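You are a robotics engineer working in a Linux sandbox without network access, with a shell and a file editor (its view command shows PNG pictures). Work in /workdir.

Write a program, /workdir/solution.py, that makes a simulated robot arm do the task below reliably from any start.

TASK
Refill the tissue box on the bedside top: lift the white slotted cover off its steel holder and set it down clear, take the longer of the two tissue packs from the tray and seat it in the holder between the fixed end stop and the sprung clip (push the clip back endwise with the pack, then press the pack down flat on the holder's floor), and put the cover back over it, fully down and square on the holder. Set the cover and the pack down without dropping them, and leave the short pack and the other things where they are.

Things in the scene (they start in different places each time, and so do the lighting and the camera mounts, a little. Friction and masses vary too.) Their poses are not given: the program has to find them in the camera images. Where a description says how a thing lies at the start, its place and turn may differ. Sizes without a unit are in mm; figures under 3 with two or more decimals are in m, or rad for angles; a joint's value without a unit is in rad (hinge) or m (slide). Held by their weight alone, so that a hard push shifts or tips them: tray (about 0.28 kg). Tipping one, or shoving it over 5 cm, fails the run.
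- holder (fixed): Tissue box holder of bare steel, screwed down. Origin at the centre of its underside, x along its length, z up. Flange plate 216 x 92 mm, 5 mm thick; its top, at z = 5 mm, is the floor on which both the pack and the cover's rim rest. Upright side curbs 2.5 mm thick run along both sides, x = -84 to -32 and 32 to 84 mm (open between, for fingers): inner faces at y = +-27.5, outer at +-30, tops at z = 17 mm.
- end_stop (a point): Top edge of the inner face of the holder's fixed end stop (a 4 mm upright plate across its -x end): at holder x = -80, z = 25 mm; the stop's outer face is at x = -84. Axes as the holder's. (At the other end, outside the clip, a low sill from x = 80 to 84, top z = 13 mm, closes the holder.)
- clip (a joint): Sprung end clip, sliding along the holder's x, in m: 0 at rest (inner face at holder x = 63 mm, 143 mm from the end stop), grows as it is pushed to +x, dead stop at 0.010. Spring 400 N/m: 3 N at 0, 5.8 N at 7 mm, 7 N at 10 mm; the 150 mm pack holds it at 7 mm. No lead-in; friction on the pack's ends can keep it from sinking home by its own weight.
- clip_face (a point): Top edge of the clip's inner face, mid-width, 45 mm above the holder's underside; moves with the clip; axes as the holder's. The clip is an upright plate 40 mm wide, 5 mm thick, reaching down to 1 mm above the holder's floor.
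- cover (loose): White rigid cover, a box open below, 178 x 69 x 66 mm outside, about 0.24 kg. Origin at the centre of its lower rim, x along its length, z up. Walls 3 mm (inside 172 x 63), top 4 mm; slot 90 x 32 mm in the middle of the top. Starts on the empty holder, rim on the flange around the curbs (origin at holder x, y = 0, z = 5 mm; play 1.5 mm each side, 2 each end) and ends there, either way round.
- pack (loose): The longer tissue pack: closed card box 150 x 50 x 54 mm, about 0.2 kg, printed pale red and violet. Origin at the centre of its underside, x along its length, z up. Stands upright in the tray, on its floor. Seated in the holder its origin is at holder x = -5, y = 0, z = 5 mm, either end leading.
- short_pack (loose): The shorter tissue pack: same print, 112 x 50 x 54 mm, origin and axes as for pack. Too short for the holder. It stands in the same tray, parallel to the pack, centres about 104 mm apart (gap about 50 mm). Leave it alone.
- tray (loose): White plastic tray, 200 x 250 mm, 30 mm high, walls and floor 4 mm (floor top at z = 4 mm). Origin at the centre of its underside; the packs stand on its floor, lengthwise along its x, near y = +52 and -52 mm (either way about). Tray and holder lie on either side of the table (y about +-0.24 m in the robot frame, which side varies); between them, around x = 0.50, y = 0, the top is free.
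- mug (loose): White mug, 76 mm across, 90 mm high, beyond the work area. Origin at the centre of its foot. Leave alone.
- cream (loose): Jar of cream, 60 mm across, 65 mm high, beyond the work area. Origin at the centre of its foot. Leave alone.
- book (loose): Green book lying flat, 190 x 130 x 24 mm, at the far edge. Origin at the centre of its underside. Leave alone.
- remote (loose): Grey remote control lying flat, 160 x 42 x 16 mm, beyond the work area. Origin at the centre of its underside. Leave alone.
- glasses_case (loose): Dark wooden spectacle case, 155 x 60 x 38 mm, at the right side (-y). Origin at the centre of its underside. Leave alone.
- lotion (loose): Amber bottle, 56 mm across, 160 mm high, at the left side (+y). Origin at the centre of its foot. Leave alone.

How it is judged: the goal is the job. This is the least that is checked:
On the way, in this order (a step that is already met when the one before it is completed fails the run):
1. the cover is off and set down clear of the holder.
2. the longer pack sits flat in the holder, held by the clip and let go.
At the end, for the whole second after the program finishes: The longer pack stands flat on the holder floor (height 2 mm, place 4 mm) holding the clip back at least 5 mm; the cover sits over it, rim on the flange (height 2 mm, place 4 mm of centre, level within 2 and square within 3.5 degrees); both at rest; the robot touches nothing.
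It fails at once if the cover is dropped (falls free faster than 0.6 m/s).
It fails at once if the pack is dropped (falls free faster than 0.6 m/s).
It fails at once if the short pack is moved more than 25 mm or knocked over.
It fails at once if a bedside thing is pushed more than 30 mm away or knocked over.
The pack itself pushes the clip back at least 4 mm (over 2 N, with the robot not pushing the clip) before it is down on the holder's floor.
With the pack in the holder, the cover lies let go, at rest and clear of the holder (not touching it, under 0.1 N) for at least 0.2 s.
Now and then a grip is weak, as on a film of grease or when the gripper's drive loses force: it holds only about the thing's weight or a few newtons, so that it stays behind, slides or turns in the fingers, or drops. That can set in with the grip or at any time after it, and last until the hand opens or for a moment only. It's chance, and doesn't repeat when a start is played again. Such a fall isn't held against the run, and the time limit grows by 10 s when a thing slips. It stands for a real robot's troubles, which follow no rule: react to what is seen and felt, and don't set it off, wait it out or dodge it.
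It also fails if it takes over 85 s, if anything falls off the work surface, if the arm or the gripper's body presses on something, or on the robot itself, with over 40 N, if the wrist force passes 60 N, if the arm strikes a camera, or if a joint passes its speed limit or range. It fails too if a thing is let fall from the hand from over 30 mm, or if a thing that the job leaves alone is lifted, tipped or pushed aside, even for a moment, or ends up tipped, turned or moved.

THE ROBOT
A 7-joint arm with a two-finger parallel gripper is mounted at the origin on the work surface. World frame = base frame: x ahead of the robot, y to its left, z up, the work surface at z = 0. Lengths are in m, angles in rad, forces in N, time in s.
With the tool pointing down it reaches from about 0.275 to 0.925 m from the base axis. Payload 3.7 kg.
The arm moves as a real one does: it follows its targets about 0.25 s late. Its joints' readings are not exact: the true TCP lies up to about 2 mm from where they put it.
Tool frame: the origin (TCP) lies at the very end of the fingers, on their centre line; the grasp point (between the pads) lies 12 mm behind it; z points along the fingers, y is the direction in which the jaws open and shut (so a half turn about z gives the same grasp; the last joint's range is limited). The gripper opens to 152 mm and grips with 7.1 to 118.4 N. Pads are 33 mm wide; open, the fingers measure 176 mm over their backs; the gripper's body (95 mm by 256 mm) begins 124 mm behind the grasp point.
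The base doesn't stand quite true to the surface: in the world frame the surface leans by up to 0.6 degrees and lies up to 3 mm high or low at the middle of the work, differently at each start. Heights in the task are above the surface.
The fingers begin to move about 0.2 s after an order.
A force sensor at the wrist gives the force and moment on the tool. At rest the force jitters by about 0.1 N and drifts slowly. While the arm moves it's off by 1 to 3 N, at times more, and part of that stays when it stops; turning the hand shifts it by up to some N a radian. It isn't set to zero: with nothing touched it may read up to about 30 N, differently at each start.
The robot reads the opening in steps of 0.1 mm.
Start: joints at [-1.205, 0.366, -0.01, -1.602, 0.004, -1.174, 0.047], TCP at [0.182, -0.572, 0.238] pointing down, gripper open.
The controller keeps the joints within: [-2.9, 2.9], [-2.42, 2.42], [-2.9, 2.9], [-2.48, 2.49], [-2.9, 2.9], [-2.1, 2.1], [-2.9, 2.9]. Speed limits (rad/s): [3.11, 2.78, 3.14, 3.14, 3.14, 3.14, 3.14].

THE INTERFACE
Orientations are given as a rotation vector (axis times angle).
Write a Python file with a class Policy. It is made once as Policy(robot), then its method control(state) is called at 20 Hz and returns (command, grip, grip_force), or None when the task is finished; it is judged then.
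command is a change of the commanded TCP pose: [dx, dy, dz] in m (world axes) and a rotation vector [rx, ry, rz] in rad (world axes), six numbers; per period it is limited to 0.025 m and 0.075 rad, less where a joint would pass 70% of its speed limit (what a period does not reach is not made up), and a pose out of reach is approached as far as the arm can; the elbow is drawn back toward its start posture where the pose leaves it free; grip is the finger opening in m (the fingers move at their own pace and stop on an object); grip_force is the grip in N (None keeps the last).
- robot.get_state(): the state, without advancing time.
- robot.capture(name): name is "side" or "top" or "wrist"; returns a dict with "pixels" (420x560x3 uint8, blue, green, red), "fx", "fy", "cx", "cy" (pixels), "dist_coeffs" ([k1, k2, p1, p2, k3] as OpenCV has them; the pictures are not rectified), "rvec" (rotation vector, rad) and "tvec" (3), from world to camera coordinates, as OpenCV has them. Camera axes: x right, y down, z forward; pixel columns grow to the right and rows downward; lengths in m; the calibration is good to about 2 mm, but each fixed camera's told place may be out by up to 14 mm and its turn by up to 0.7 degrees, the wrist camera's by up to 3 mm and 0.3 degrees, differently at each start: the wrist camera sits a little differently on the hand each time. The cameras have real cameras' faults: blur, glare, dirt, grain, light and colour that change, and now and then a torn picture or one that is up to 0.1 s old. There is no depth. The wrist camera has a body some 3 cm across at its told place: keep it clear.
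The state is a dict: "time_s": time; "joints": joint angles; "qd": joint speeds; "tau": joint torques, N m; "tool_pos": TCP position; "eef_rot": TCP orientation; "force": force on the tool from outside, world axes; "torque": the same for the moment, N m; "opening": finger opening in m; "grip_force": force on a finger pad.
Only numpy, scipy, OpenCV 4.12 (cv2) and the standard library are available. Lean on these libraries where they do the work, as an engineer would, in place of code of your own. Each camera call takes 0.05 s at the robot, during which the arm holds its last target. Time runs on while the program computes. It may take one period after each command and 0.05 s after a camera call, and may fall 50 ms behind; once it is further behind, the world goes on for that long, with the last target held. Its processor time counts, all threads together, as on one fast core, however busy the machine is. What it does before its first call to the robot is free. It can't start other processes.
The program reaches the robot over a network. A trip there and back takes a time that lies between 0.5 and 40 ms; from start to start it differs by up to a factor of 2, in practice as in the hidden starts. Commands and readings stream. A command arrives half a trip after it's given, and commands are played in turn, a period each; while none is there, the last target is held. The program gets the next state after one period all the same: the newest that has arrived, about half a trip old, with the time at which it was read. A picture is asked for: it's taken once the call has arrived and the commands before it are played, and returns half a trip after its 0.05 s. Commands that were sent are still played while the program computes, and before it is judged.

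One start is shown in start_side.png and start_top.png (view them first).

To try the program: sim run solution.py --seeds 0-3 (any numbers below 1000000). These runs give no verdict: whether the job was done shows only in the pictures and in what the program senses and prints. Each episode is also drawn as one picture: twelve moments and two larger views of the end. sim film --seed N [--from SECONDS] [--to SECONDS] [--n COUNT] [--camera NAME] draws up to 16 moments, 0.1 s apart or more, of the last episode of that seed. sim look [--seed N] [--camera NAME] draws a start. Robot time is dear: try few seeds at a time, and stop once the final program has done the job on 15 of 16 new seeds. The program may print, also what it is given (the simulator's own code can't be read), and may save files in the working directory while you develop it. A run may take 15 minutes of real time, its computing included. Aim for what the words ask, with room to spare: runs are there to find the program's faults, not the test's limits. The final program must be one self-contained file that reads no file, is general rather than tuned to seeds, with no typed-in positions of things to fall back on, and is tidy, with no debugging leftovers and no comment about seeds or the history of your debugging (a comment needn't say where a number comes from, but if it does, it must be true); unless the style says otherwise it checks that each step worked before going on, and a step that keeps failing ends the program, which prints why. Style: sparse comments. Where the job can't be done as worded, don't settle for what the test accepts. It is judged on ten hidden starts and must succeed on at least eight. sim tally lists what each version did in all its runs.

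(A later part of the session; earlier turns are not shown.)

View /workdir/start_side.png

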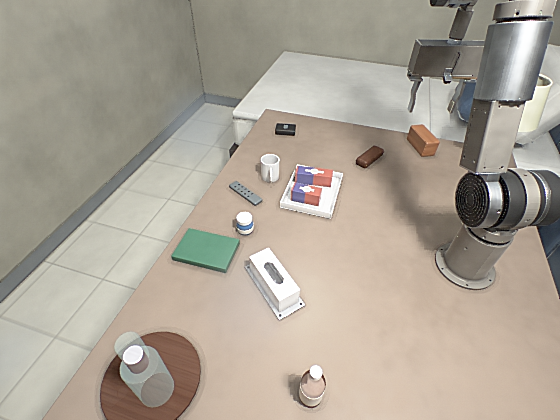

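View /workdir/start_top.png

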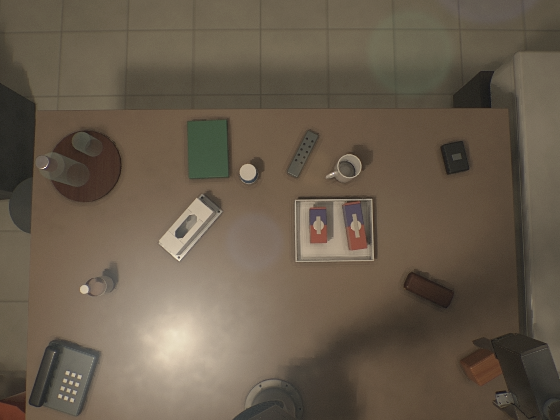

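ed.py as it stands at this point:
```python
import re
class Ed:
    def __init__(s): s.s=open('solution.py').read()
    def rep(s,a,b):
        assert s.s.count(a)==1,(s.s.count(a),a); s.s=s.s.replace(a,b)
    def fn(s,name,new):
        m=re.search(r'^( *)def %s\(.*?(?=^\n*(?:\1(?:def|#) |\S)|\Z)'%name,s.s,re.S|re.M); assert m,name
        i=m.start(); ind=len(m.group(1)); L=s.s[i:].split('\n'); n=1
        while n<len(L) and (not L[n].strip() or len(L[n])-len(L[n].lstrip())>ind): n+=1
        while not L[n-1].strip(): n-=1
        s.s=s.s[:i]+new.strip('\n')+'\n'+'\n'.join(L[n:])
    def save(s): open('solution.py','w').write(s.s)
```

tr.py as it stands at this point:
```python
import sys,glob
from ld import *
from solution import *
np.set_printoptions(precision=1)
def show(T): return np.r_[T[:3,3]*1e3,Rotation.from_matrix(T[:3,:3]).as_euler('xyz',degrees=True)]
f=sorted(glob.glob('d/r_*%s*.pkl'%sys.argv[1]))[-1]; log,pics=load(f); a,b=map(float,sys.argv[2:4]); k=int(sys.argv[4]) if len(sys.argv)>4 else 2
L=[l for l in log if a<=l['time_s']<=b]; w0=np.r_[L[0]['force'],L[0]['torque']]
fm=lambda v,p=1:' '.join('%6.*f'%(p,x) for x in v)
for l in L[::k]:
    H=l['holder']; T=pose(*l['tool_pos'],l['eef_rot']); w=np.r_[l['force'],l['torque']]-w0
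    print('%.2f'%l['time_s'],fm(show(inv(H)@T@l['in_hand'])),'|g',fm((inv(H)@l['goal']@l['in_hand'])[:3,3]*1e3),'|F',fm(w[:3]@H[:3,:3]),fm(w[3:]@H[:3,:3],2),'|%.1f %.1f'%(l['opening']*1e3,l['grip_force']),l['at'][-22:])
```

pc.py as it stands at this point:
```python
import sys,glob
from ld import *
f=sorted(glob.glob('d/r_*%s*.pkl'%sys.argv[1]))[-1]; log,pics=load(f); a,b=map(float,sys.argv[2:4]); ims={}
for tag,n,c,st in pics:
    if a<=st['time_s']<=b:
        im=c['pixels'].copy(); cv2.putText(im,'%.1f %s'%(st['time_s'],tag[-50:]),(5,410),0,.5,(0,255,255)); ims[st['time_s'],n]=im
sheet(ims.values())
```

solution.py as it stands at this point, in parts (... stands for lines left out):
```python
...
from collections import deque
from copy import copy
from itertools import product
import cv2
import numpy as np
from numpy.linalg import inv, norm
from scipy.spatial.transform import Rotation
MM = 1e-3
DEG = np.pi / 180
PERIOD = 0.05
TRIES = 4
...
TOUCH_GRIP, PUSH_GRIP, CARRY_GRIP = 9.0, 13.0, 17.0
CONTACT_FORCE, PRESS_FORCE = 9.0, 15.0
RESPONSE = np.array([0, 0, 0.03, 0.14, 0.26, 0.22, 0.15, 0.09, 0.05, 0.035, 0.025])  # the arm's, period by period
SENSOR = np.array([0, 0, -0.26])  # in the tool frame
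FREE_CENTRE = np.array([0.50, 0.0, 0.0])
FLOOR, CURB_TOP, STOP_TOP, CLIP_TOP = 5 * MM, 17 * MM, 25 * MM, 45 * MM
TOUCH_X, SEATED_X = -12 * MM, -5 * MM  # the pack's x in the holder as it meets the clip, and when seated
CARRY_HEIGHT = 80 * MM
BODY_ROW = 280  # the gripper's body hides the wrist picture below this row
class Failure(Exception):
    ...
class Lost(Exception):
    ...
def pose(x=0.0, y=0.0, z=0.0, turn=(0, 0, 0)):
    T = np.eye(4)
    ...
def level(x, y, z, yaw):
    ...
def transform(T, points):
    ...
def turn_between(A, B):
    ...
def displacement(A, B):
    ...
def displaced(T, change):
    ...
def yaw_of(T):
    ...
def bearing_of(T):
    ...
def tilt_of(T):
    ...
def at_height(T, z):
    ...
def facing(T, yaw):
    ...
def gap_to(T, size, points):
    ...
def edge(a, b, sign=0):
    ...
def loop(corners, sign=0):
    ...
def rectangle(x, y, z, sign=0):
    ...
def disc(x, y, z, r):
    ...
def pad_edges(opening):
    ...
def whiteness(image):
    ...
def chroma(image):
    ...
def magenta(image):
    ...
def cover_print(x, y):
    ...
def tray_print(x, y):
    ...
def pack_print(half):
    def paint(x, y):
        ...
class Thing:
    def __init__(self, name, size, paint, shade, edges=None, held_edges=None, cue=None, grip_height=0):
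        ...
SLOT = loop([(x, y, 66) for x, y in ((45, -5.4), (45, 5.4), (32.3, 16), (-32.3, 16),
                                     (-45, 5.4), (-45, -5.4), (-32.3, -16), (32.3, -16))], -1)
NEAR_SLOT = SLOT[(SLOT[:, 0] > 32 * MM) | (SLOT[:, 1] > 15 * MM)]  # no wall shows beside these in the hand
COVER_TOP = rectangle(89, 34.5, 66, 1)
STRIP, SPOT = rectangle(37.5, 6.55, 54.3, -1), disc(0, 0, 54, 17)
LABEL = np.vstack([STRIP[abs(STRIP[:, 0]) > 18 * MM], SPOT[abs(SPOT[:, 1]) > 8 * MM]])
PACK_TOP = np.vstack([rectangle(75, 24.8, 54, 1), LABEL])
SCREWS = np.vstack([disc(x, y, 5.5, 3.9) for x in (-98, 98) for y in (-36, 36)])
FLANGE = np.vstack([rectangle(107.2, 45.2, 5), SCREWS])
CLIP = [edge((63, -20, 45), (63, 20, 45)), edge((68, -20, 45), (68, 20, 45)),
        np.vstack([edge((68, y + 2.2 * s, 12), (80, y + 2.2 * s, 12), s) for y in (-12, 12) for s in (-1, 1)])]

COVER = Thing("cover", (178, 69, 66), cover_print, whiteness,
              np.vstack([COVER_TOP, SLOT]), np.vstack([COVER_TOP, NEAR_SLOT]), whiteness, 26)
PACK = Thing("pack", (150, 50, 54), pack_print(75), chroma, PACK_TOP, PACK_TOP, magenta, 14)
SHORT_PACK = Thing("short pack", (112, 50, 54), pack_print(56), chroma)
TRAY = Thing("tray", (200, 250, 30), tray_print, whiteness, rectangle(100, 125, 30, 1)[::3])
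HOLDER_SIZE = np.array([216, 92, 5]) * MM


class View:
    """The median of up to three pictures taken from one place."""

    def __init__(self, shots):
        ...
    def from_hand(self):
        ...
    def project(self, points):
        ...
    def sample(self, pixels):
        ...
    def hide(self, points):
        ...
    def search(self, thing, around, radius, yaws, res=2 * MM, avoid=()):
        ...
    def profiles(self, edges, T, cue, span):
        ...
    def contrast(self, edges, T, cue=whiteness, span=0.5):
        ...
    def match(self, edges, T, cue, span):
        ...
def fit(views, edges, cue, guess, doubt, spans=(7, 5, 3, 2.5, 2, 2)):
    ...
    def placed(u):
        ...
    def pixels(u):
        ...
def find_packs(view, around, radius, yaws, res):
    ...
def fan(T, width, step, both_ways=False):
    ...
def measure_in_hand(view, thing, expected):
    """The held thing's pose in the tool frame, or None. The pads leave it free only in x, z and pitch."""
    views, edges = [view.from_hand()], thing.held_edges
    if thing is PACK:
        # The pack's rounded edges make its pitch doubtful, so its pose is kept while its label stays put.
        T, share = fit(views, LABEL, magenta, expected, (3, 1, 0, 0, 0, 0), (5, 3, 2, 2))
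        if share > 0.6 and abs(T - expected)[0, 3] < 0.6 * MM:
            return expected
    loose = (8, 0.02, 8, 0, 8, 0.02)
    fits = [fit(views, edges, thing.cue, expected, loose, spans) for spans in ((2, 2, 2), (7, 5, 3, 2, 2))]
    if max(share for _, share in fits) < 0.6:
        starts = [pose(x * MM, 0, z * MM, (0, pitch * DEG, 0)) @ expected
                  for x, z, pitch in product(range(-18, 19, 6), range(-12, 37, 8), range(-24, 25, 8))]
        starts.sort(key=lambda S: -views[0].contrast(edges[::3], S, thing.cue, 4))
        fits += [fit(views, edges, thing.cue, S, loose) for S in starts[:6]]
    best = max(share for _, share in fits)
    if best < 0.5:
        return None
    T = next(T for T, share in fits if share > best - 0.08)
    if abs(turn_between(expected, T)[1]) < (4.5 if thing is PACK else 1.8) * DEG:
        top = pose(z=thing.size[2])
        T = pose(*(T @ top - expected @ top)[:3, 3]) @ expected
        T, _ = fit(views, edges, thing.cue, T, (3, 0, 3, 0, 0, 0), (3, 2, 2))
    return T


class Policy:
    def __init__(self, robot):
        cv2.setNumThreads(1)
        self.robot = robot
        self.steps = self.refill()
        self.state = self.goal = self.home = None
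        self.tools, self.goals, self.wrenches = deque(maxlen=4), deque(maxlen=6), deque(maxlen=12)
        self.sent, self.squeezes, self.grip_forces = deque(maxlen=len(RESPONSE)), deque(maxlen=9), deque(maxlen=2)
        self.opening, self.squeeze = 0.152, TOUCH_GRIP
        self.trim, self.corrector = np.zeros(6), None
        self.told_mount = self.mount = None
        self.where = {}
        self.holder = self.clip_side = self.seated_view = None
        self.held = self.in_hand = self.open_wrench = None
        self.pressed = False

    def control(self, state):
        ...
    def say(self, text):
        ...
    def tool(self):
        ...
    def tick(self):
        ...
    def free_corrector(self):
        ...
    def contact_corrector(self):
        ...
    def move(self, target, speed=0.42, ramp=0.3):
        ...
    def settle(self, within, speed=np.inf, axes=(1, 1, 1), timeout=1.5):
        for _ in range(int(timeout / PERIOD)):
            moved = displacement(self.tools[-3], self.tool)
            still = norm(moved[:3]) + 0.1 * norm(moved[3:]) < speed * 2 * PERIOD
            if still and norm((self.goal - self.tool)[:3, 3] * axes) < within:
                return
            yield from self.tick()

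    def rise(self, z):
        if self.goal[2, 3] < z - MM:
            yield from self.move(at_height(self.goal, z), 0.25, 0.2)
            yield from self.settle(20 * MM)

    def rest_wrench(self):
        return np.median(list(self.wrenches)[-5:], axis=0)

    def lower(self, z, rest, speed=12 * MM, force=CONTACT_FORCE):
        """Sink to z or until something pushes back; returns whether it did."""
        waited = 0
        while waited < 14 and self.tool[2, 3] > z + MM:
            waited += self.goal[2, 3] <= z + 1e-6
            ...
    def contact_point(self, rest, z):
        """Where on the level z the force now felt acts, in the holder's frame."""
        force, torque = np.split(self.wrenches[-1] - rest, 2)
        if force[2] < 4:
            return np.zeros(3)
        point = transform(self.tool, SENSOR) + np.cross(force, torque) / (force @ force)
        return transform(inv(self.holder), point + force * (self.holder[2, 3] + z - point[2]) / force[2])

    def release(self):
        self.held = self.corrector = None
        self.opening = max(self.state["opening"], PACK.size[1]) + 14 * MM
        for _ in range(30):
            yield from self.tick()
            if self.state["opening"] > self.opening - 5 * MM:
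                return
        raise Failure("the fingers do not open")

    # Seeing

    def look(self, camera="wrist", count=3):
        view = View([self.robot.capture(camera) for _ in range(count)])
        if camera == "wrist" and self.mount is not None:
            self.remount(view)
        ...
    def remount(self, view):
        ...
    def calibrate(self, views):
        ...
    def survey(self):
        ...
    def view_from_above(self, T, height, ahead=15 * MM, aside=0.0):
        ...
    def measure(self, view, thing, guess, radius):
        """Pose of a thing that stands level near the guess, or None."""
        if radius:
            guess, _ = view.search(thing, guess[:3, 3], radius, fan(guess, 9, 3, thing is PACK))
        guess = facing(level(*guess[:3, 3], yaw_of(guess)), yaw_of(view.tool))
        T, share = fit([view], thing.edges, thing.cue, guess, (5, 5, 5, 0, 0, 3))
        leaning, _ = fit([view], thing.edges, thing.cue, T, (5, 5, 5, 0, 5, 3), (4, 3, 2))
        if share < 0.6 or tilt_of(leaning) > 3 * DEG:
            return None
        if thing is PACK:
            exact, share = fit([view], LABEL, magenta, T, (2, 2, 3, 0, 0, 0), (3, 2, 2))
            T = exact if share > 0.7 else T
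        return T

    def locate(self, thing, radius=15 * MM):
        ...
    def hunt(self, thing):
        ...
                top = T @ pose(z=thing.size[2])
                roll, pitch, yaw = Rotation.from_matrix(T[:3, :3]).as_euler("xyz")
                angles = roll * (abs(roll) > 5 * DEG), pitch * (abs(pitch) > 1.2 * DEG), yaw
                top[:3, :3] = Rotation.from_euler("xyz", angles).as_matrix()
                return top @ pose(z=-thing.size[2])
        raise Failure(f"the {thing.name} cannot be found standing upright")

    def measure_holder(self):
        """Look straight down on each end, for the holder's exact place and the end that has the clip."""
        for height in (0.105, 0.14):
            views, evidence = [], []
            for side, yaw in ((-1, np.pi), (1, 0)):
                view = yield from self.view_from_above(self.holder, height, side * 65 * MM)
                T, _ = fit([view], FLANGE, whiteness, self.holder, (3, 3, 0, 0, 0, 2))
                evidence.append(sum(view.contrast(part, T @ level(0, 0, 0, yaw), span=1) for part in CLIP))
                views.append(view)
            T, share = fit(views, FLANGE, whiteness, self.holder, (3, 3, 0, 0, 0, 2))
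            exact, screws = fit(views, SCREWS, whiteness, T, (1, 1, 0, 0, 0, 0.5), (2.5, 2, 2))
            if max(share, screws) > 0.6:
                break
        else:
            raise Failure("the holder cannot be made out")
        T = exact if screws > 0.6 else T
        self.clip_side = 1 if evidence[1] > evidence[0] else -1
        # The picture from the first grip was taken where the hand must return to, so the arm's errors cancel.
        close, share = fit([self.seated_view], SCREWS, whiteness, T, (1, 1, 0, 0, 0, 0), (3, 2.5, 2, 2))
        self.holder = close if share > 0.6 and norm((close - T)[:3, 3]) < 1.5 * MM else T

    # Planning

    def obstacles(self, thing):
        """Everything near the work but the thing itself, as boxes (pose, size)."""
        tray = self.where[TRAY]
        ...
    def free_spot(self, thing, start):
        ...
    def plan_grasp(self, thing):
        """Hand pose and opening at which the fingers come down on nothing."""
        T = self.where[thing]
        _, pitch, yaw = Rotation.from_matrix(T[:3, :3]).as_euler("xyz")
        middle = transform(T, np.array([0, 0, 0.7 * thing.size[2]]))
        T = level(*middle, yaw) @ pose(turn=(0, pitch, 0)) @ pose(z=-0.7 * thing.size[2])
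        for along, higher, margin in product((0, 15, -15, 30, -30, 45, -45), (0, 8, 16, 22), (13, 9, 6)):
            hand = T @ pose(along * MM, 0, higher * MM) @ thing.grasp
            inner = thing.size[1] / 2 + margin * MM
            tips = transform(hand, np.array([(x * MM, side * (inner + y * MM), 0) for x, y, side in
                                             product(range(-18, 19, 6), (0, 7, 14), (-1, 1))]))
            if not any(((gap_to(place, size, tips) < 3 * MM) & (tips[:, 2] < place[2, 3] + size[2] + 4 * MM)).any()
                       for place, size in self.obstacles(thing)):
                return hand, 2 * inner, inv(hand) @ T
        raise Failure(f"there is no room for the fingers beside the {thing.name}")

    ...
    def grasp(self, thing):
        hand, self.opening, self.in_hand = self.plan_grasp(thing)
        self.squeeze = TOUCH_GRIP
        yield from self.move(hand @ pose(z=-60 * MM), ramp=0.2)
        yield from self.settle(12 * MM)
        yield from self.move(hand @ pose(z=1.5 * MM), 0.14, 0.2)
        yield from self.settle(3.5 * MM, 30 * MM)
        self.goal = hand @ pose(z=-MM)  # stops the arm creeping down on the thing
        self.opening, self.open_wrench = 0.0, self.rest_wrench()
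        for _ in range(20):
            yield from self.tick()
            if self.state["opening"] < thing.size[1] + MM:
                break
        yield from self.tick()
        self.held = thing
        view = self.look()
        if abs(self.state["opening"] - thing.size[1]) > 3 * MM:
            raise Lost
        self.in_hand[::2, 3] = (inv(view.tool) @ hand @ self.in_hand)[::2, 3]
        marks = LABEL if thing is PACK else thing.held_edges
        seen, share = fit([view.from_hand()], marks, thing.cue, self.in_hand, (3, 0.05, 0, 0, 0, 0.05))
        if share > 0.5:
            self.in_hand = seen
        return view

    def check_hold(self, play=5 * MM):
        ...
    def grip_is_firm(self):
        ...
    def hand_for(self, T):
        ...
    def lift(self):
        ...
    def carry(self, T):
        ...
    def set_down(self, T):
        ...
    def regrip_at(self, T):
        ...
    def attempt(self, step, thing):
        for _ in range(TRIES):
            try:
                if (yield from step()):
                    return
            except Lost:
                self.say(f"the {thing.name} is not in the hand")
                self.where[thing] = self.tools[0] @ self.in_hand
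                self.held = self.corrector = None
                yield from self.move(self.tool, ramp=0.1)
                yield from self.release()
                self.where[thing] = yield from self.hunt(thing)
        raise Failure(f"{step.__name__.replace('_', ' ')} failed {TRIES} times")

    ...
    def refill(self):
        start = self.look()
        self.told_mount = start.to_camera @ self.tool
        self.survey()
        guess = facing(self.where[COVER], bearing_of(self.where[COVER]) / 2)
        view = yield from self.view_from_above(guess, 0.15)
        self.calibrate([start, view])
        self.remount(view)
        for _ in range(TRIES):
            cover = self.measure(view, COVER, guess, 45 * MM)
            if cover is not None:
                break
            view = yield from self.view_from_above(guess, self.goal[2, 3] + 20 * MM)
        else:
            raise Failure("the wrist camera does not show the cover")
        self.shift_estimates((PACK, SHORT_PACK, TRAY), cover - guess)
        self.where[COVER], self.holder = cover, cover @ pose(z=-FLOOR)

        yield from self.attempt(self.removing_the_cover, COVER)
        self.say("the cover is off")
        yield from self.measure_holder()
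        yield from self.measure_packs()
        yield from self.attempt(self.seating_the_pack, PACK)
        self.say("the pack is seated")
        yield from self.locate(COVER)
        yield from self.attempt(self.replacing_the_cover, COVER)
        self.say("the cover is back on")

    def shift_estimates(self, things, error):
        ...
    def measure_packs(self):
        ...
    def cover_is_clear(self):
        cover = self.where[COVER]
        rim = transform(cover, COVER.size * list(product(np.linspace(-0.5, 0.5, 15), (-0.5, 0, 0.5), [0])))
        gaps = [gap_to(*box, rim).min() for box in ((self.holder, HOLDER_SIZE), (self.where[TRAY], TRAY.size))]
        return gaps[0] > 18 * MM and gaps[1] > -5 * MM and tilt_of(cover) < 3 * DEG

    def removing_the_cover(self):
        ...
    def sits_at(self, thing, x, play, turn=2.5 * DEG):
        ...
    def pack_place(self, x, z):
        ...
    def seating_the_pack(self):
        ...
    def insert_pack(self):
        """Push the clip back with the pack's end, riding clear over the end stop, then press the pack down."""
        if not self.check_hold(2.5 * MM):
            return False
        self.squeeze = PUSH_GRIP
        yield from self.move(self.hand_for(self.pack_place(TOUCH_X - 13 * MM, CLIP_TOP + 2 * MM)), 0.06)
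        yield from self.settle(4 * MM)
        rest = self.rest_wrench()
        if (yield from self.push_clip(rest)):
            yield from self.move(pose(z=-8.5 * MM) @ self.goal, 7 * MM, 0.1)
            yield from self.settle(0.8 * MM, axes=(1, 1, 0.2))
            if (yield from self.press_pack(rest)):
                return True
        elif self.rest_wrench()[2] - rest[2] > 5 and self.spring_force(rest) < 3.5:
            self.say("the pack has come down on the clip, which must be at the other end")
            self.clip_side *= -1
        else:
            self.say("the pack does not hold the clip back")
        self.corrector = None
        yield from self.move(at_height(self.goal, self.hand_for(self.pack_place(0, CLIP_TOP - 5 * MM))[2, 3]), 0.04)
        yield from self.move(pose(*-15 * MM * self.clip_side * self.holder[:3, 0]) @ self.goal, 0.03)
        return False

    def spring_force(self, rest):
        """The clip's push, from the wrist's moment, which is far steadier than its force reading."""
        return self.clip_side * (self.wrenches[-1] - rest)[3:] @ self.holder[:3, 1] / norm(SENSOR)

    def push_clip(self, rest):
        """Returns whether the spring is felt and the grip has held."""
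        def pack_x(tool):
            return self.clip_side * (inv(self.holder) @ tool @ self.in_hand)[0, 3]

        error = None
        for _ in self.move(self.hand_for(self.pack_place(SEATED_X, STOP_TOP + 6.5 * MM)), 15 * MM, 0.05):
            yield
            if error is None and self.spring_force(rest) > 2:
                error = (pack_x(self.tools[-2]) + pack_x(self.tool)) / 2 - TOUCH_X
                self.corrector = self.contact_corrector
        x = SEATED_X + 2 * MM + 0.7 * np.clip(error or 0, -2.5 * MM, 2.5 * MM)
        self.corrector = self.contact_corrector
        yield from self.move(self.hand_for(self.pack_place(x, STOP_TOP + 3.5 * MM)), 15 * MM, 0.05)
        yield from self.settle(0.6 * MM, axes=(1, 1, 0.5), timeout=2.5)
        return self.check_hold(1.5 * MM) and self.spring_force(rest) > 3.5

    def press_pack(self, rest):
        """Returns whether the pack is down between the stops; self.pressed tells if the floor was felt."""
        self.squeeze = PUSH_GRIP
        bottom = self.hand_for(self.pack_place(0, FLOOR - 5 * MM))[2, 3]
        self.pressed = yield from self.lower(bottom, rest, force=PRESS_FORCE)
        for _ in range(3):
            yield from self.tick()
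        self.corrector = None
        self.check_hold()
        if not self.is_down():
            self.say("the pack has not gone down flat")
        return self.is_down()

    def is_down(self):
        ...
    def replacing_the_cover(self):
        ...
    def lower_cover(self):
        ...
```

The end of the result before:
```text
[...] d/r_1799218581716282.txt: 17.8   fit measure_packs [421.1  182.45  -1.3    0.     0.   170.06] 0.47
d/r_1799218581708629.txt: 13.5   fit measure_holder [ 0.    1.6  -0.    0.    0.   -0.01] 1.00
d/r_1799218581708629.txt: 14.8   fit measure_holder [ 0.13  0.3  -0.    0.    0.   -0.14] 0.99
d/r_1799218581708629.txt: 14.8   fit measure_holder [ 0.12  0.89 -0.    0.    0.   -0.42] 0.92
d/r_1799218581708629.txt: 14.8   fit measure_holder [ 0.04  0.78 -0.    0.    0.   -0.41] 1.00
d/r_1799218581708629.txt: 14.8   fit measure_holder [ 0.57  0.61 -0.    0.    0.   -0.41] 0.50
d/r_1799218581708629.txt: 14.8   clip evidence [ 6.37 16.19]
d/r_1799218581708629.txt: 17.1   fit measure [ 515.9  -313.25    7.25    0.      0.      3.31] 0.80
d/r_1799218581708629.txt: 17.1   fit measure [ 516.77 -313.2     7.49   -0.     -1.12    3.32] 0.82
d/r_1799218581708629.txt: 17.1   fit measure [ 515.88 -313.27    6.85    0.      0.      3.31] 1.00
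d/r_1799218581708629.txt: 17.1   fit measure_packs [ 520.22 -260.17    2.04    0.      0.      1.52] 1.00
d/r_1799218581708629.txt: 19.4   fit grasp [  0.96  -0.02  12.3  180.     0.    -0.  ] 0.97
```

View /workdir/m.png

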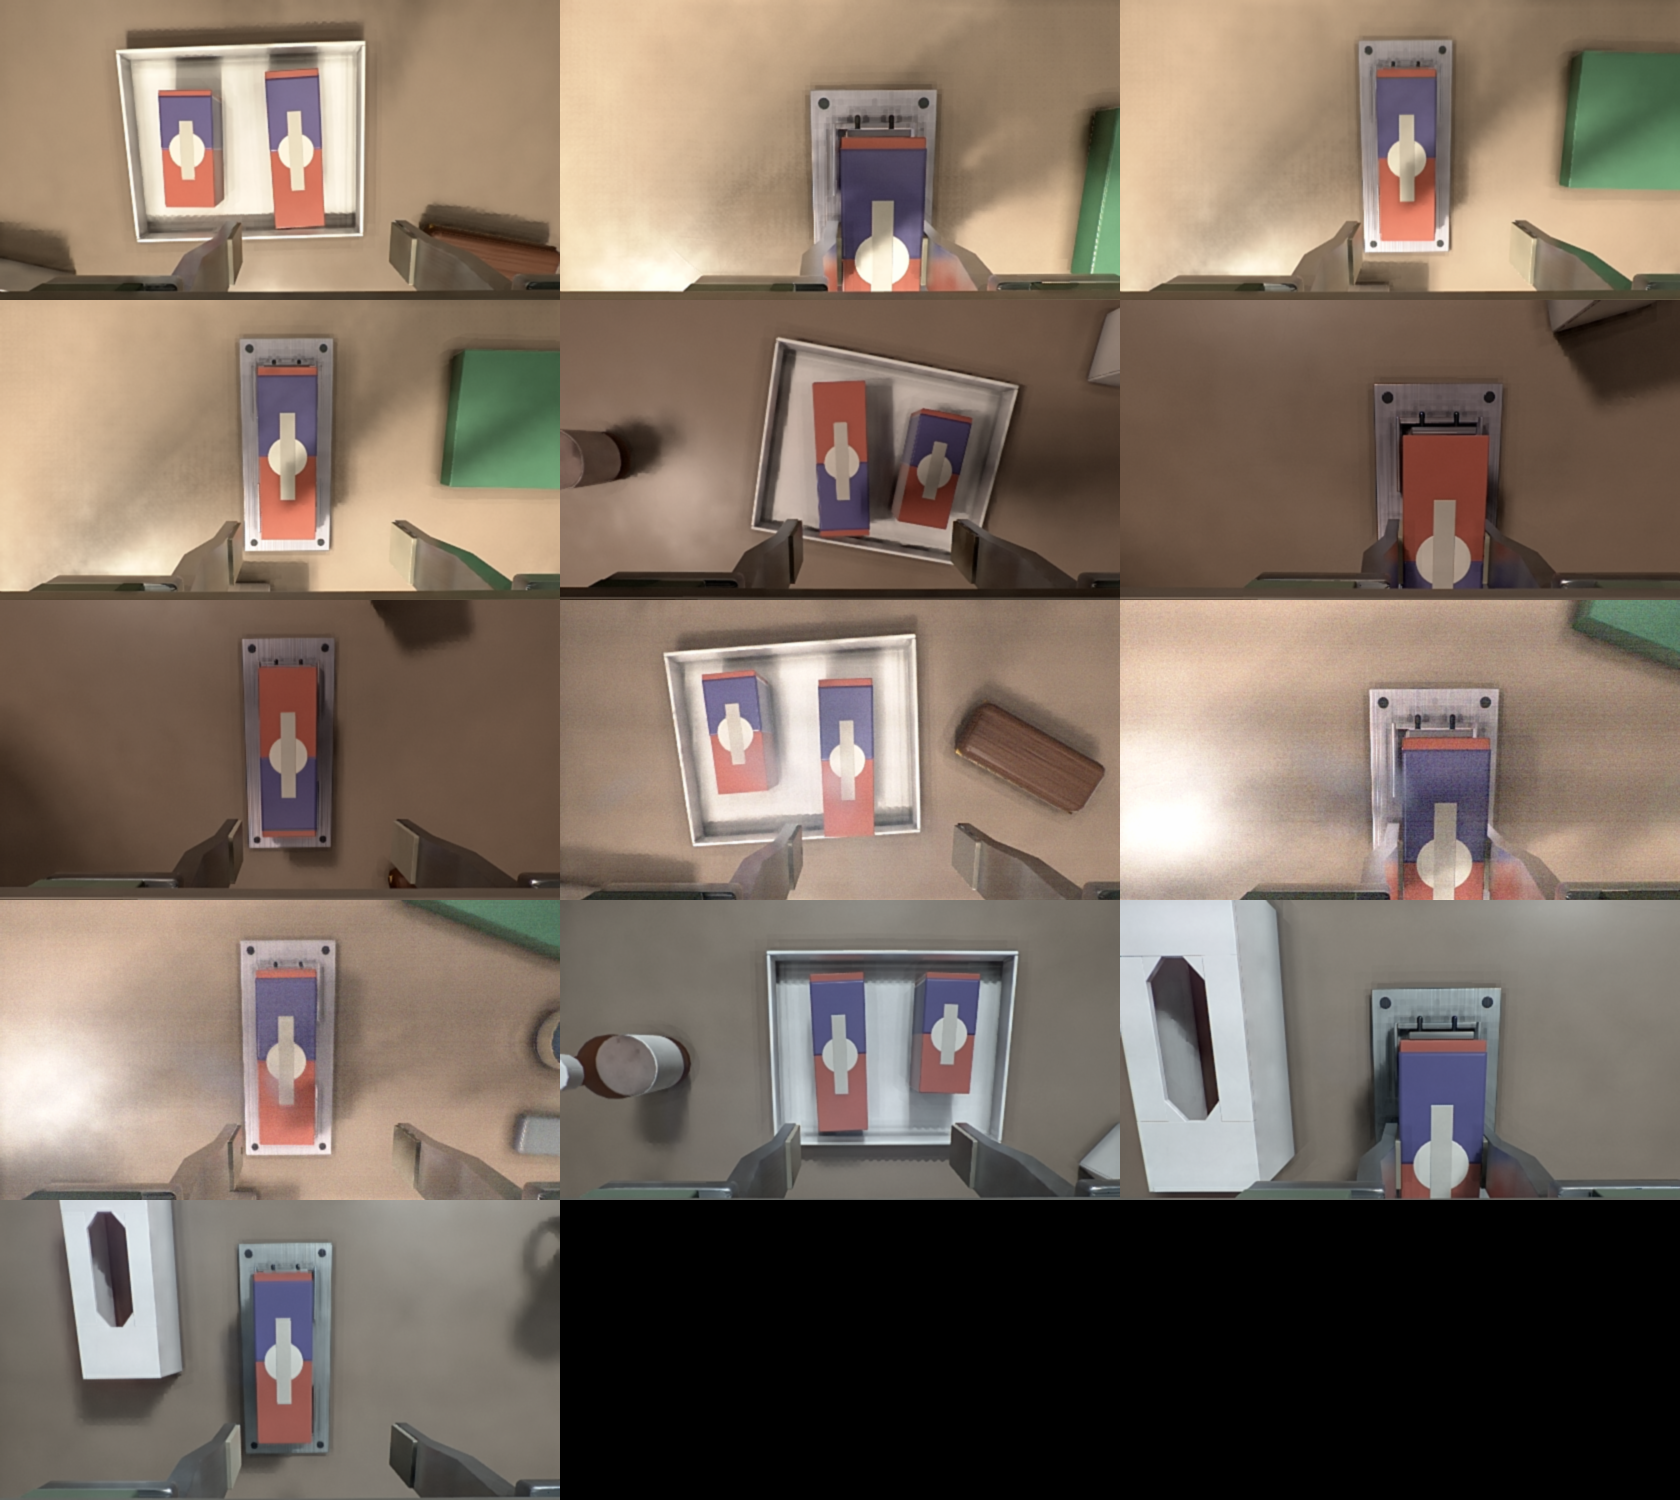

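```bash
cd /workdir; python3 - <<'E'
from ed import *
e=Ed()
e.fn('rise','''
    def rise(self, z):
        """Go straight up, gently at first: the joints break free one by one, which swings the hand."""
        if self.goal[2, 3] < z - 10 * MM:
            yield from self.move(pose(z=6 * MM) @ self.goal, 20 * MM, 0.05)
            yield from self.move(at_height(self.goal, z), 0.18, 0.45)
            yield from self.settle(20 * MM)
''')
e.fn('release','''
    def release(self):
        self.held = self.corrector = None
        self.opening = self.clear_opening
        for _ in range(30):
            yield from self.tick()
            if self.state["opening"] > self.opening - 6 * MM:
                return
        raise Failure("the fingers do not open")
''')
e.rep('''        hand, self.opening, self.in_hand = self.plan_grasp(thing)
        self.squeeze = TOUCH_GRIP
''','''        hand, self.clear_opening, self.in_hand = self.plan_grasp(thing)
        self.opening, self.squeeze = self.clear_opening, TOUCH_GRIP
''')
e.rep("self.in_hand = self.open_wrench = None","self.in_hand = self.clear_opening = self.open_wrench = None")
e.rep('''                yield from self.move(self.tool, ramp=0.1)
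                yield from self.release()
''','''                self.opening, self.squeeze = self.state["opening"] + 6 * MM, TOUCH_GRIP
''')
e.fn('measure_holder','''
    def measure_holder(self):
        """Look straight down on each end, for the holder's exact place and the end that has the clip."""
        for height in (0.105, 0.14):
            evidence = []
            for side, yaw in ((-1, np.pi), (1, 0)):
                view = yield from self.view_from_above(self.holder, height, side * 65 * MM)
                T, share = fit([view], FLANGE, whiteness, self.holder, (3, 3, 0, 0, 0, 2))
                evidence.append(sum(view.contrast(part, T @ level(0, 0, 0, yaw), span=1) for part in CLIP))
            if share > 0.5:
                break
        else:
            raise Failure("the holder cannot be made out")
        self.clip_side = 1 if evidence[1] > evidence[0] else -1
        # The picture from the first grip was taken where the hand must return to, so the arm's errors cancel.
        for source in (view, self.seated_view):
            exact, share = fit([source], SCREWS, whiteness, T, (1, 1, 0, 0, 0, 0), (3, 2.5, 2, 2))
            if share > 0.6 and norm((exact - T)[:3, 3]) < 1.5 * MM:
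                T = exact
        self.holder = T
''')
e.rep("tilt_of(leaning) > 3 * DEG","tilt_of(leaning) > (4.5 if thing is PACK else 2.5) * DEG")
e.rep("gaps[0] > 18 * MM","gaps[0] > 22 * MM")
e.rep('''np.array([(x * MM, side * (inner + y * MM), 0) for x, y, side in
                                             product(range(-18, 19, 6), (0, 7, 14), (-1, 1))]))''','''np.array([(x * MM, side * (inner + y * MM), z * MM) for x, (y, z), side in
                                             product(range(-18, 19, 6), FINGER_OUTLINE, (-1, 1))]))''')
e.rep("HOLDER_SIZE =","FINGER_OUTLINE = (0, 0), (7, 0), (13, 0), (21, -35)  # outward from the pad, and along the tool\nHOLDER_SIZE =")
e.rep("self.lower(bottom, rest, force=PRESS_FORCE)","self.lower(bottom, rest, 10 * MM, PRESS_FORCE)")
e.save()
E
cat > inj_tail.py <<'E'

_Q=Policy
class Policy(_Q):
    cnt=None; left=0
    def control(s,st):
        out=super().control(st)
        if out is None: return out
        s.cnt=s.cnt or {}; at=s.stack()
        for k,n in FAULTS:
            if k in at:
                s.cnt[k]=s.cnt.get(k,0)+1
                if s.cnt[k]==n: s.left=7; s.w=st['opening']+.003; s.say('INJECT '+k)
        if s.left: s.left-=1; return out[0],s.w,out[2]
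        return out
E
cat > inj.sh <<'E'
#!/bin/bash
(cat solution.py dbg_tail.py; echo "FAULTS=$2"; cat inj_tail.py) > inj_$1.py; sim run inj_$1.py --seeds $1
E
chmod +x inj.sh; ./inj.sh 8 "[('push_clip',28),('lower_cover/move',8)]"
```

```text
seed 8: ran (96.07 s, 0.52 s of it while the program computed)
  peaks (forces smoothed over 0.04 s; joint_speed as a share of its limit): {'wrist_N': 28.36, 'joint_speed': 0.52}
  printed:
    d/r_1799219129656781
     13.5 s  the cover is off
     27.2 s  INJECT push_clip
     30.4 s  the pack has come down on the clip, which must be at the other end
     32.4 s  setting the pack down to grip it anew
     48.1 s  the pack does not hold the clip back
     50.2 s  setting the pack down to grip it anew
     66.5 s  the pack does not hold the clip back
     68.5 s  setting the pack down to grip it anew
     85.0 s  the pack does not hold the clip back
     87.0 s  setting the pack down to grip it anew
     94.5 s  giving up: seating the pack failed 4 times
seed 8 drawn, picture: /workdir/pics/film_15_8.png
1 run
```

```bash
cd /workdir; python3 tr.py 656781 27 30.8 3; python3 tr.py 656781 44.5 48.4 3; grep -E "^ (3[0-9]|4[0-9])" d/r_*656781.txt; python3 pc.py 656781 24 56
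```

View /workdir/m.png

```text
27.00   17.7   -0.3   40.0   -0.0   -0.1   -0.2 |g   11.2    0.0   36.3 |F    0.0    0.0    0.0   0.00   0.00   0.00 |49.9 13.0 /insert_pack/push_clip
27.15   16.1   -0.3   38.6   -0.0   -0.1   -0.2 |g    9.4    0.0   34.9 |F    0.8    0.3    0.1  -0.00  -0.03  -0.00 |49.9 13.0 /insert_pack/push_clip
27.30   13.1   -0.2   37.3   -0.0   -0.1   -0.1 |g    7.6   -0.0   33.6 |F    0.3    0.6   -0.6   0.00   0.02  -0.00 |49.9 13.0 /insert_pack/push_clip
27.45   11.1   -0.1   36.0    0.0   -0.1   -0.0 |g    5.9   -0.0   32.2 |F    1.4   -0.2    1.3  -0.00  -0.15   0.00 |50.3 0.0 /insert_pack/push_clip
27.60    8.2   -0.0   34.4    0.0   -0.1    0.0 |g    4.8    0.0   31.2 |F    0.7   -0.1    1.6   0.01   0.01   0.01 |52.8 0.0 rt_pack/push_clip/move
27.75    5.6    0.0   32.5    0.0    0.0    0.0 |g    3.5    0.0   29.4 |F   -0.2    0.0    1.4   0.00   0.03   0.01 |52.9 0.0 rt_pack/push_clip/move
27.90    4.8   -0.1   31.6   -0.0   -0.0    0.0 |g    2.9   -0.0   28.5 |F    0.3   -2.4   21.4  -0.77   0.01   0.02 |50.4 12.9 _pack/push_clip/settle
28.05    4.4    1.0   31.2    0.1   -0.0   -0.1 |g    2.9   -0.0   28.5 |F    0.7   -2.6   25.9  -0.85  -0.19  -0.14 |50.2 13.0 _pack/push_clip/settle
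28.20    3.8    1.8   29.9    0.2   -0.1   -0.0 |g    2.9   -0.0   28.5 |F    3.5   -1.1   26.3  -0.37  -0.74  -0.09 |50.0 13.0 _pack/push_clip/settle
28.35    3.2    1.8   29.0    0.2   -0.1    0.1 |g    2.9   -0.0   28.5 |F    4.0    0.6   26.8   0.02  -0.95  -0.03 |50.0 13.0 _pack/push_clip/settle
28.50    2.3    1.5   28.7    0.2   -0.0    0.1 |g    2.9   -0.0   28.5 |F    4.0    0.9   27.0   0.15  -0.97  -0.02 |50.0 13.0 _pack/push_clip/settle
28.65    1.5    1.2   28.4    0.1   -0.0    0.2 |g    2.9   -0.0   28.5 |F    4.2    1.3   27.1   0.24  -0.95  -0.01 |50.0 13.0 _pack/push_clip/settle
28.80    1.2    1.0   28.3    0.1   -0.0    0.2 |g    2.9   -0.0   28.5 |F    5.2    1.6   27.7   0.35  -1.26  -0.10 |50.0 13.0 _pack/push_clip/settle
28.95    1.2    1.0   28.2    0.1   -0.0    0.2 |g    2.9   -0.0   28.5 |F    6.0    1.7   29.0   0.33  -1.47  -0.14 |50.0 13.0 _pack/push_clip/settle
29.10    1.0    0.9   28.1    0.1   -0.0    0.3 |g    2.9   -0.0   28.5 |F    6.9    2.1   27.9   0.57  -1.80  -0.10 |50.0 13.0 _pack/push_clip/settle
29.25    1.0    0.9   28.0    0.1   -0.0    0.2 |g    2.9   -0.0   28.5 |F    2.5    1.0   27.8   0.19  -0.54  -0.01 |50.0 13.0 _pack/push_clip/settle
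29.40    1.0    0.9   27.9    0.1    0.0    0.2 |g    2.9   -0.0   28.5 |F   -0.6   -1.1   29.1  -0.30   0.27   0.06 |50.0 13.0 _pack/push_clip/settle
29.55    1.1    0.9   27.7    0.1    0.1    0.1 |g    2.9   -0.0   28.5 |F   -2.7    2.5   28.8   0.72   0.79   0.16 |50.0 13.0 _pack/push_clip/settle
29.70    1.2    0.8   27.6    0.0    0.1    0.0 |g    2.9   -0.0   28.5 |F   -4.2    1.6   27.4   0.30   1.26   0.15 |50.0 13.0 _pack/push_clip/settle
29.85    1.3    0.6   27.5    0.0    0.1   -0.0 |g    2.9   -0.0   28.5 |F   -4.1    3.3   26.8   1.01   1.24   0.07 |49.9 13.0 _pack/push_clip/settle
30.00    1.8    0.1   27.3   -0.0    0.1   -0.1 |g    2.9   -0.0   28.5 |F   -6.5    2.2   27.3   0.72   1.98  -0.05 |49.9 13.0 _pack/push_clip/settle
30.15    2.2   -0.5   27.3   -0.1    0.0   -0.0 |g    2.9   -0.0   28.5 |F   -7.0    3.0   27.7   0.77   2.02  -0.02 |49.9 13.0 _pack/push_clip/settle
30.30    2.6   -0.8   27.3   -0.2    0.0    0.0 |g    2.9   -0.0   28.5 |F   -7.0    1.8   26.6   0.65   1.99  -0.01 |49.9 13.0 _pack/push_clip/settle
44.52  -19.1   -1.6   86.2    0.5   -0.1   -0.1 |g  -32.0    0.0   80.4 |F    0.0    0.0    0.0   0.00   0.00   0.00 |49.9 17.0 _the_pack/carry/settle
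44.67  -27.1   -0.7   83.4    0.2   -0.1   -0.1 |g  -32.0    0.0   80.1 |F    0.8    0.7    0.7   0.01  -0.11  -0.01 |49.9 17.0 _pack/insert_pack/move
44.91  -29.7   -0.3   81.4    0.0   -0.1   -0.1 |g  -31.2    0.0   76.7 |F    1.5   -0.1    0.7  -0.01  -0.17  -0.02 |49.9 13.0 _pack/insert_pack/move
45.06  -30.3   -0.5   80.7   -0.1   -0.1   -0.0 |g  -29.7    0.0   69.2 |F    1.5   -0.1    1.2   0.02  -0.16  -0.01 |49.9 13.0 _pack/insert_pack/move
45.21  -30.4   -0.6   78.1   -0.2   -0.2    0.0 |g  -27.9    0.0   60.9 |F    1.4   -0.5    0.8  -0.06  -0.18  -0.01 |49.9 13.0 _pack/insert_pack/move
45.36  -30.7    4.5   73.0    0.3   -0.2    0.3 |g  -26.2    0.0   52.8 |F    1.4    1.6    1.0   0.17  -0.15  -0.02 |49.9 13.0 _pack/insert_pack/move
45.51  -30.9    2.6   64.0    0.1   -0.1    0.5 |g  -25.2    0.0   47.9 |F    1.3   -0.6    0.6  -0.03  -0.12  -0.01 |49.9 13.0 _pack/insert_pack/move
45.66  -30.8    0.8   55.6    0.0   -0.1    0.5 |g  -25.0    0.0   47.0 |F    0.7    0.5    0.1  -0.02  -0.15  -0.01 |49.9 13.0 ack/insert_pack/settle
45.81  -28.2    0.0   50.5   -0.0   -0.1    0.4 |g  -25.0    0.0   47.0 |F    0.7   -0.3    0.8  -0.01  -0.19  -0.02 |49.9 13.0 ack/insert_pack/settle
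45.96  -25.9   -0.1   48.6   -0.0   -0.1    0.1 |g  -23.5    0.0   45.9 |F    2.1   -0.1    0.8  -0.00  -0.19  -0.02 |49.9 13.0 /insert_pack/push_clip
46.11  -24.7    0.1   48.0    0.0   -0.1    0.1 |g  -21.8    0.0   44.5 |F    1.6    0.2    0.4  -0.02  -0.16  -0.01 |49.9 13.0 /insert_pack/push_clip
46.26  -23.2   -0.0   46.9    0.0   -0.1    0.0 |g  -20.0    0.0   43.1 |F    1.6    0.3    0.6  -0.01  -0.16  -0.01 |49.9 13.0 /insert_pack/push_clip
46.41  -21.6   -0.0   45.6    0.0   -0.1   -0.0 |g  -18.2    0.0   41.8 |F    0.9   -0.2    5.4  -0.17   0.23  -0.02 |49.9 13.0 /insert_pack/push_clip
46.56  -19.9    0.6   44.6    0.1   -0.1   -0.0 |g  -16.5    0.0   40.4 |F    0.9   -0.5    5.8  -0.22   0.19   0.00 |49.9 13.0 /insert_pack/push_clip
46.71  -18.1    0.2   42.9    0.0   -0.1   -0.0 |g  -14.7    0.0   39.0 |F    0.6    1.1    5.6   0.09   0.17  -0.03 |49.9 13.0 /insert_pack/push_clip
46.86  -16.3   -0.2   41.4    0.0   -0.1   -0.0 |g  -12.9    0.0   37.7 |F    0.9   -0.2    5.7   0.02   0.18  -0.03 |49.9 13.0 /insert_pack/push_clip
47.01  -14.5   -0.3   40.0   -0.0   -0.1   -0.0 |g  -11.2    0.0   36.3 |F    1.1   -0.0    5.7  -0.01   0.15  -0.01 |49.9 13.0 /insert_pack/push_clip
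47.16  -12.7   -0.3   38.6   -0.0   -0.1   -0.0 |g   -9.4    0.0   34.9 |F    1.4    0.3    5.7  -0.05   0.12   0.01 |49.9 13.0 /insert_pack/push_clip
47.31  -11.0   -0.2   37.2   -0.0   -0.1   -0.0 |g   -7.6    0.0   33.6 |F    1.5   -0.1    5.3  -0.03   0.08  -0.01 |49.9 13.0 /insert_pack/push_clip
47.46   -9.2   -0.2   35.9   -0.0   -0.1   -0.0 |g   -5.9    0.0   32.2 |F    1.5   -0.0    5.3  -0.02   0.08   0.00 |49.9 13.0 /insert_pack/push_clip
47.61   -7.5   -0.2   34.5   -0.0   -0.1   -0.0 |g   -4.8    0.0   31.2 |F    1.4   -0.0    4.7  -0.03   0.06  -0.01 |49.9 13.0 rt_pack/push_clip/move
47.76   -5.8   -0.2   33.1   -0.0   -0.1   -0.0 |g   -3.6    0.0   29.4 |F    1.9   -0.1    5.1  -0.05   0.04  -0.01 |49.9 13.0 rt_pack/push_clip/move
47.91   -4.5   -0.1   31.4   -0.0   -0.0   -0.0 |g   -3.0    0.0   28.5 |F    1.9    0.1    5.2  -0.07   0.00  -0.01 |49.9 13.0 _pack/push_clip/settle
48.06   -3.5   -0.1   29.6   -0.0   -0.0   -0.0 |g   -3.0    0.0   28.5 |F    1.8   -0.4    4.6  -0.04  -0.03  -0.02 |49.9 13.0 _pack/push_clip/settle
 30.4   fit measure_in_hand [   0.28   -1.     14.21 -180.      0.      0.  ] 0.08
 30.4   fit measure_in_hand [   4.68    0.     22.52 -180.      4.99    0.  ] 0.62
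 30.4   fit measure_in_hand [   7.72    0.     24.76 -180.      7.63    0.  ] 0.56
 30.4   fit measure_in_hand [   1.45   -0.7    14.21 -180.      0.      0.  ] 0.15
 30.4   fit measure_in_hand [   3.98    0.     21.85 -180.      4.26    0.  ] 0.62
 30.4   fit measure_in_hand [   7.2     0.     24.26 -180.      7.13    0.  ] 0.58
 30.4   fit measure_in_hand [  -0.12    0.     20.31 -180.      0.      0.  ] 0.62
 30.4 the pack has come down on the clip, which must be at the other end
 32.4 setting the pack down to grip it anew
 38.7   fit measure [532.28  46.53  -3.86   0.     0.   -59.27] 0.40
 38.7   fit measure [531.25  48.24  -4.3   -0.     3.31 -59.29] 0.37
 38.7   fit measure [535.28  41.54  -2.18   0.     0.   -59.13] 0.96
 38.7   fit measure [534.99  42.04  -2.23   0.     0.73 -59.09] 0.96
 38.7   fit measure [535.36  41.49  -1.68   0.     0.   -59.13] 1.00
 41.4   fit grasp [ -0.73   0.02  14.33 180.     0.     0.  ] 0.92
 43.1   fit measure_in_hand [ -0.74   0.17  14.33 180.     0.     0.  ] 0.92
 44.7   fit measure_in_hand [ -0.71   0.17  14.33 180.     0.     0.  ] 0.92
 48.1   fit measure_in_hand [  0.17  -0.57  14.33 180.     0.     0.  ] 0.08
 48.1   fit measure_in_hand [ -2.18   0.02  19.64 180.    -2.13   0.01] 0.06
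 48.1   fit measure_in_hand [  -1.98    0.02   24.04 -180.      0.92    0.01] 0.62
 48.1   fit measure_in_hand [ -2.85   0.02  23.2  180.     0.     0.  ] 0.62
 48.1   fit measure_in_hand [  0.76  -0.58  14.33 180.     0.     0.  ] 0.00
 48.1   fit measure_in_hand [ -1.29   0.02  20.3  180.    -1.43   0.01] 0.12
 48.1   fit measure_in_hand [  -0.86    0.02   24.47 -180.      1.94    0.01] 0.59
 48.1   fit measure_in_hand [  0.74   0.02  19.9  180.    -5.24   0.01] 0.82
 48.1   fit measure_in_hand [  0.04   0.02  19.35 180.    -6.11   0.01] 0.79
 48.1   fit measure_in_hand [  11.53    0.02   35.52 -180.      6.02    0.01] 0.58
 48.1   fit measure_in_hand [  10.6     0.02   27.68 -180.      5.39    0.01] 0.73
 48.1   fit measure_in_hand [   4.28    0.02   22.9  -180.     -1.13    0.01] 0.78
 48.1   fit measure_in_hand [ -2.     0.02  16.27 180.    -8.75   0.  ] 0.84
 48.1 the pack does not hold the clip back
```

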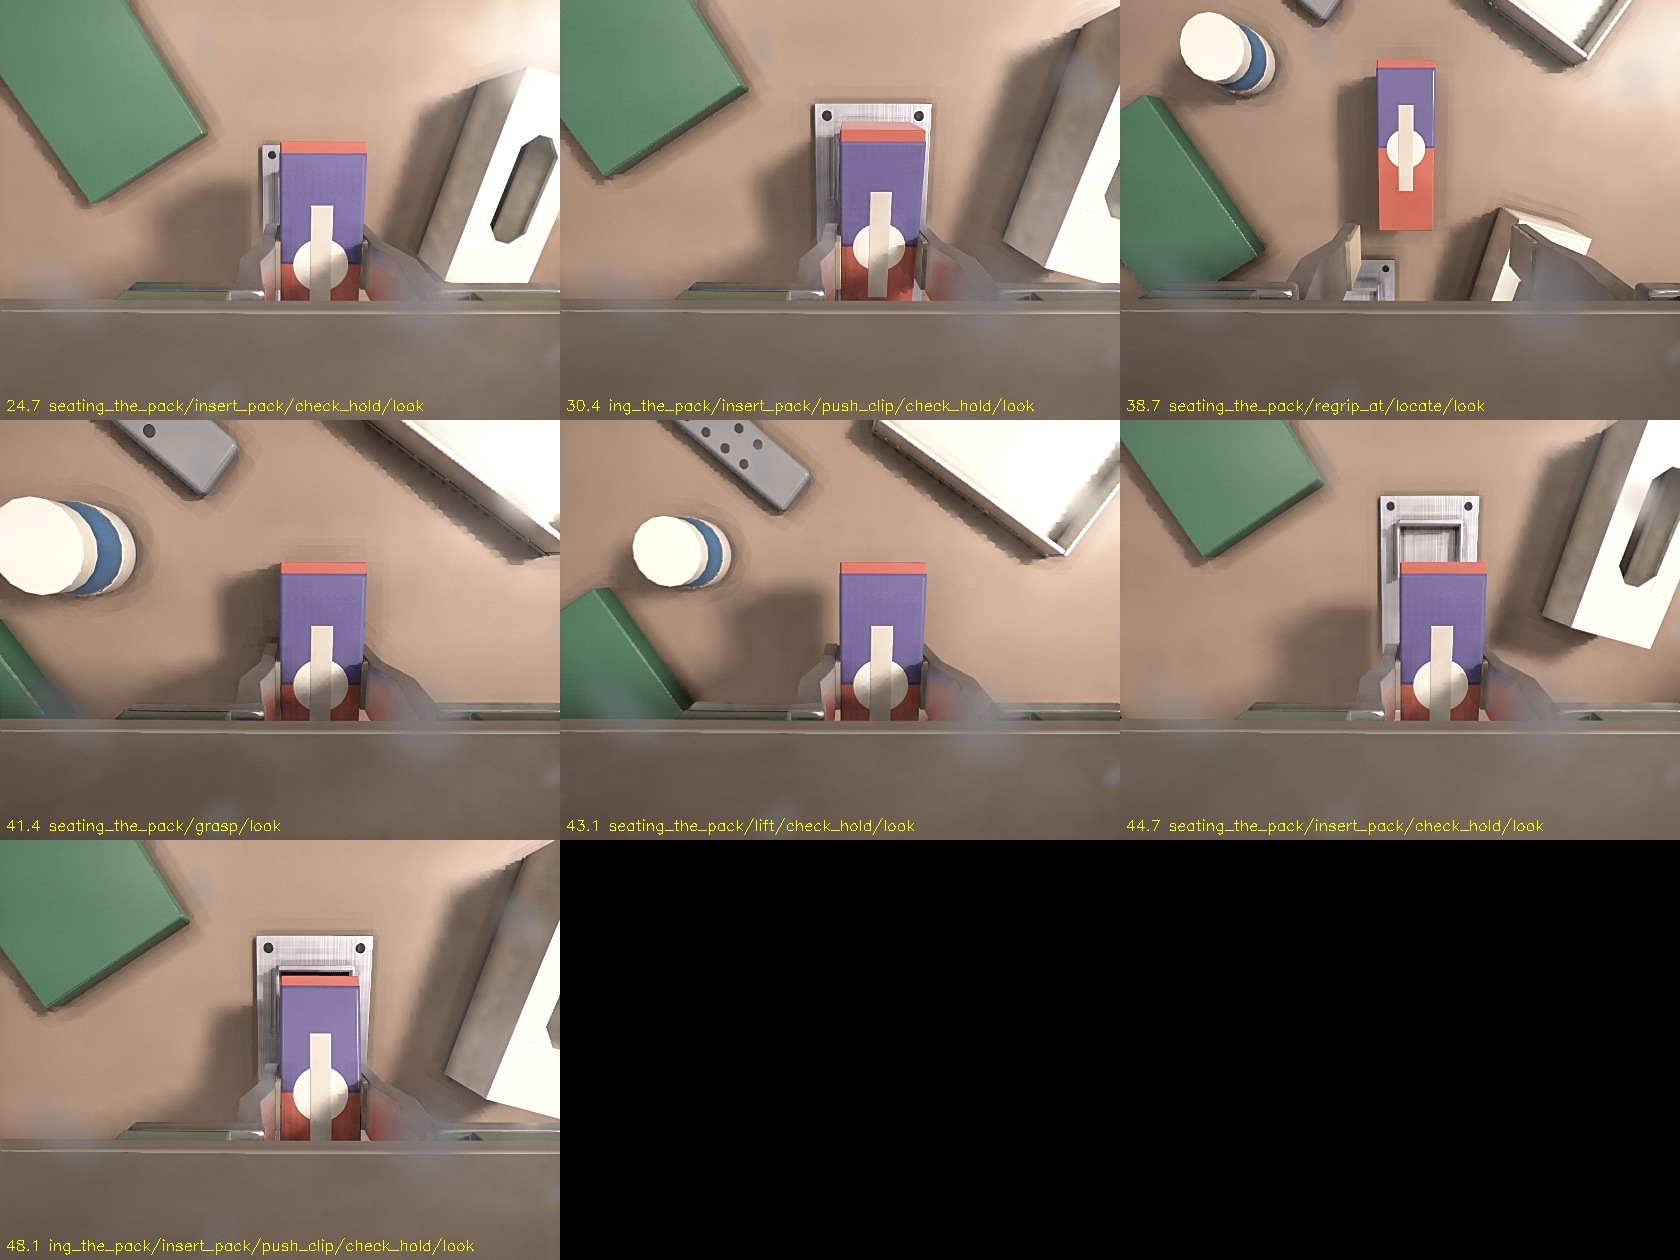

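```bash
cd /workdir; python3 - <<'E'
from ed import *
e=Ed()
e.rep('''        elif self.rest_wrench()[2] - rest[2] > 5 and self.spring_force(rest) < 3.5:
            self.say("the pack has come down on the clip, which must be at the other end")
            self.clip_side *= -1
''','')
e.rep('''        for height in (0.105, 0.14):
            evidence = []
''','''        for height, aside in ((0.105, 0), (0.125, 20 * MM), (0.125, -20 * MM)):
            evidence = []
''')
e.rep("height, side * 65 * MM)","height, side * 65 * MM, aside)")
e.rep('''            if share > 0.5:
                break
        else:
            raise Failure("the holder cannot be made out")''','''            if share > 0.5 and max(evidence) > 1.25 * min(evidence):
                break
        else:
            raise Failure("the holder and its clip cannot be made out")''')
e.rep("if max(share for _, share in fits) < 0.6:","if max(share for _, share in fits) < (0.85 if thing is PACK else 0.65):")
e.fn('push_clip','''
    def push_clip(self, rest):
        """Returns whether the spring is felt and the grip has held."""
        def pack_x(tool):
            return self.clip_side * (inv(self.holder) @ tool @ self.in_hand)[0, 3]

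        def strokes():
            yield from self.move(self.hand_for(self.pack_place(SEATED_X, STOP_TOP + 6.5 * MM)), 15 * MM, 0.05)
            x = SEATED_X + 2 * MM + 0.7 * np.clip(error or 0, -2.5 * MM, 2.5 * MM)
            yield from self.move(self.hand_for(self.pack_place(x, STOP_TOP + 3.5 * MM)), 15 * MM, 0.05)
            yield from self.settle(0.6 * MM, axes=(1, 1, 0.5), timeout=2.5)

        error = None
        for _ in strokes():
            yield
            if self.wrenches[-1][2] - rest[2] > CONTACT_FORCE or self.spring_force(rest) > 20:
                return False
            if error is None and self.spring_force(rest) > 2:
                error = (pack_x(self.tools[-2]) + pack_x(self.tool)) / 2 - TOUCH_X
                self.corrector = self.contact_corrector
        return self.check_hold(1.5 * MM) and self.spring_force(rest) > 3.5
''')
e.save()
E
./inj.sh 8 "[('push_clip',28),('lower_cover/move',8)]" > o8 & ./inj.sh 9 "[('seating_the_pack/carry',14)]" > o9 &  ./inj.sh 10 "[('removing_the_cover/carry',8),('replacing_the_cover/carry',12)]" > o10; wait; cat o8 o9 o10
```

```text
seed 8: stopped at 58.94 s: the force at the wrist passed 60 N (58.94 s, 0.3 s of it while the program computed)
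  peaks (forces smoothed over 0.04 s; joint_speed as a share of its limit): {'wrist_N': 72.95, 'joint_speed': 0.52}
  printed:
    d/r_1799219231950355
     13.6 s  the cover is off
     27.3 s  INJECT push_clip
     27.9 s  the pack does not hold the clip back
     29.4 s  setting the pack down to grip it anew
     50.8 s  the pack is seated
     58.2 s  INJECT lower_cover/move
     58.9 s  the cover is not in the hand
seed 8 drawn, picture: /workdir/pics/film_16_8.png
1 run
seed 9: ran (64.8 s, 0.22 s of it while the program computed)
  peaks (forces smoothed over 0.04 s; joint_speed as a share of its limit): {'wrist_N': 25.87, 'joint_speed': 0.33}
  printed:
    d/r_1799219232289822
     12.1 s  the cover is off
     20.3 s  setting the pack down to grip it anew
     29.5 s  INJECT seating_the_pack/carry
     30.2 s  the pack is not in the hand
     49.7 s  the pack is seated
     63.3 s  the cover is back on
seed 9 drawn, picture: /workdir/pics/film_18_9.png
1 run
seed 10: ran (18.19 s, 0.21 s of it while the program computed)
  peaks (forces smoothed over 0.04 s; joint_speed as a share of its limit): {'wrist_N': 6.36, 'joint_speed': 0.29}
  printed:
    d/r_1799219232094246
      7.6 s  INJECT removing_the_cover/carry
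      8.2 s  the cover is not in the hand
     16.6 s  giving up: the cover cannot be found standing upright
seed 10 drawn, picture: /workdir/pics/film_17_10.png
1 run
```

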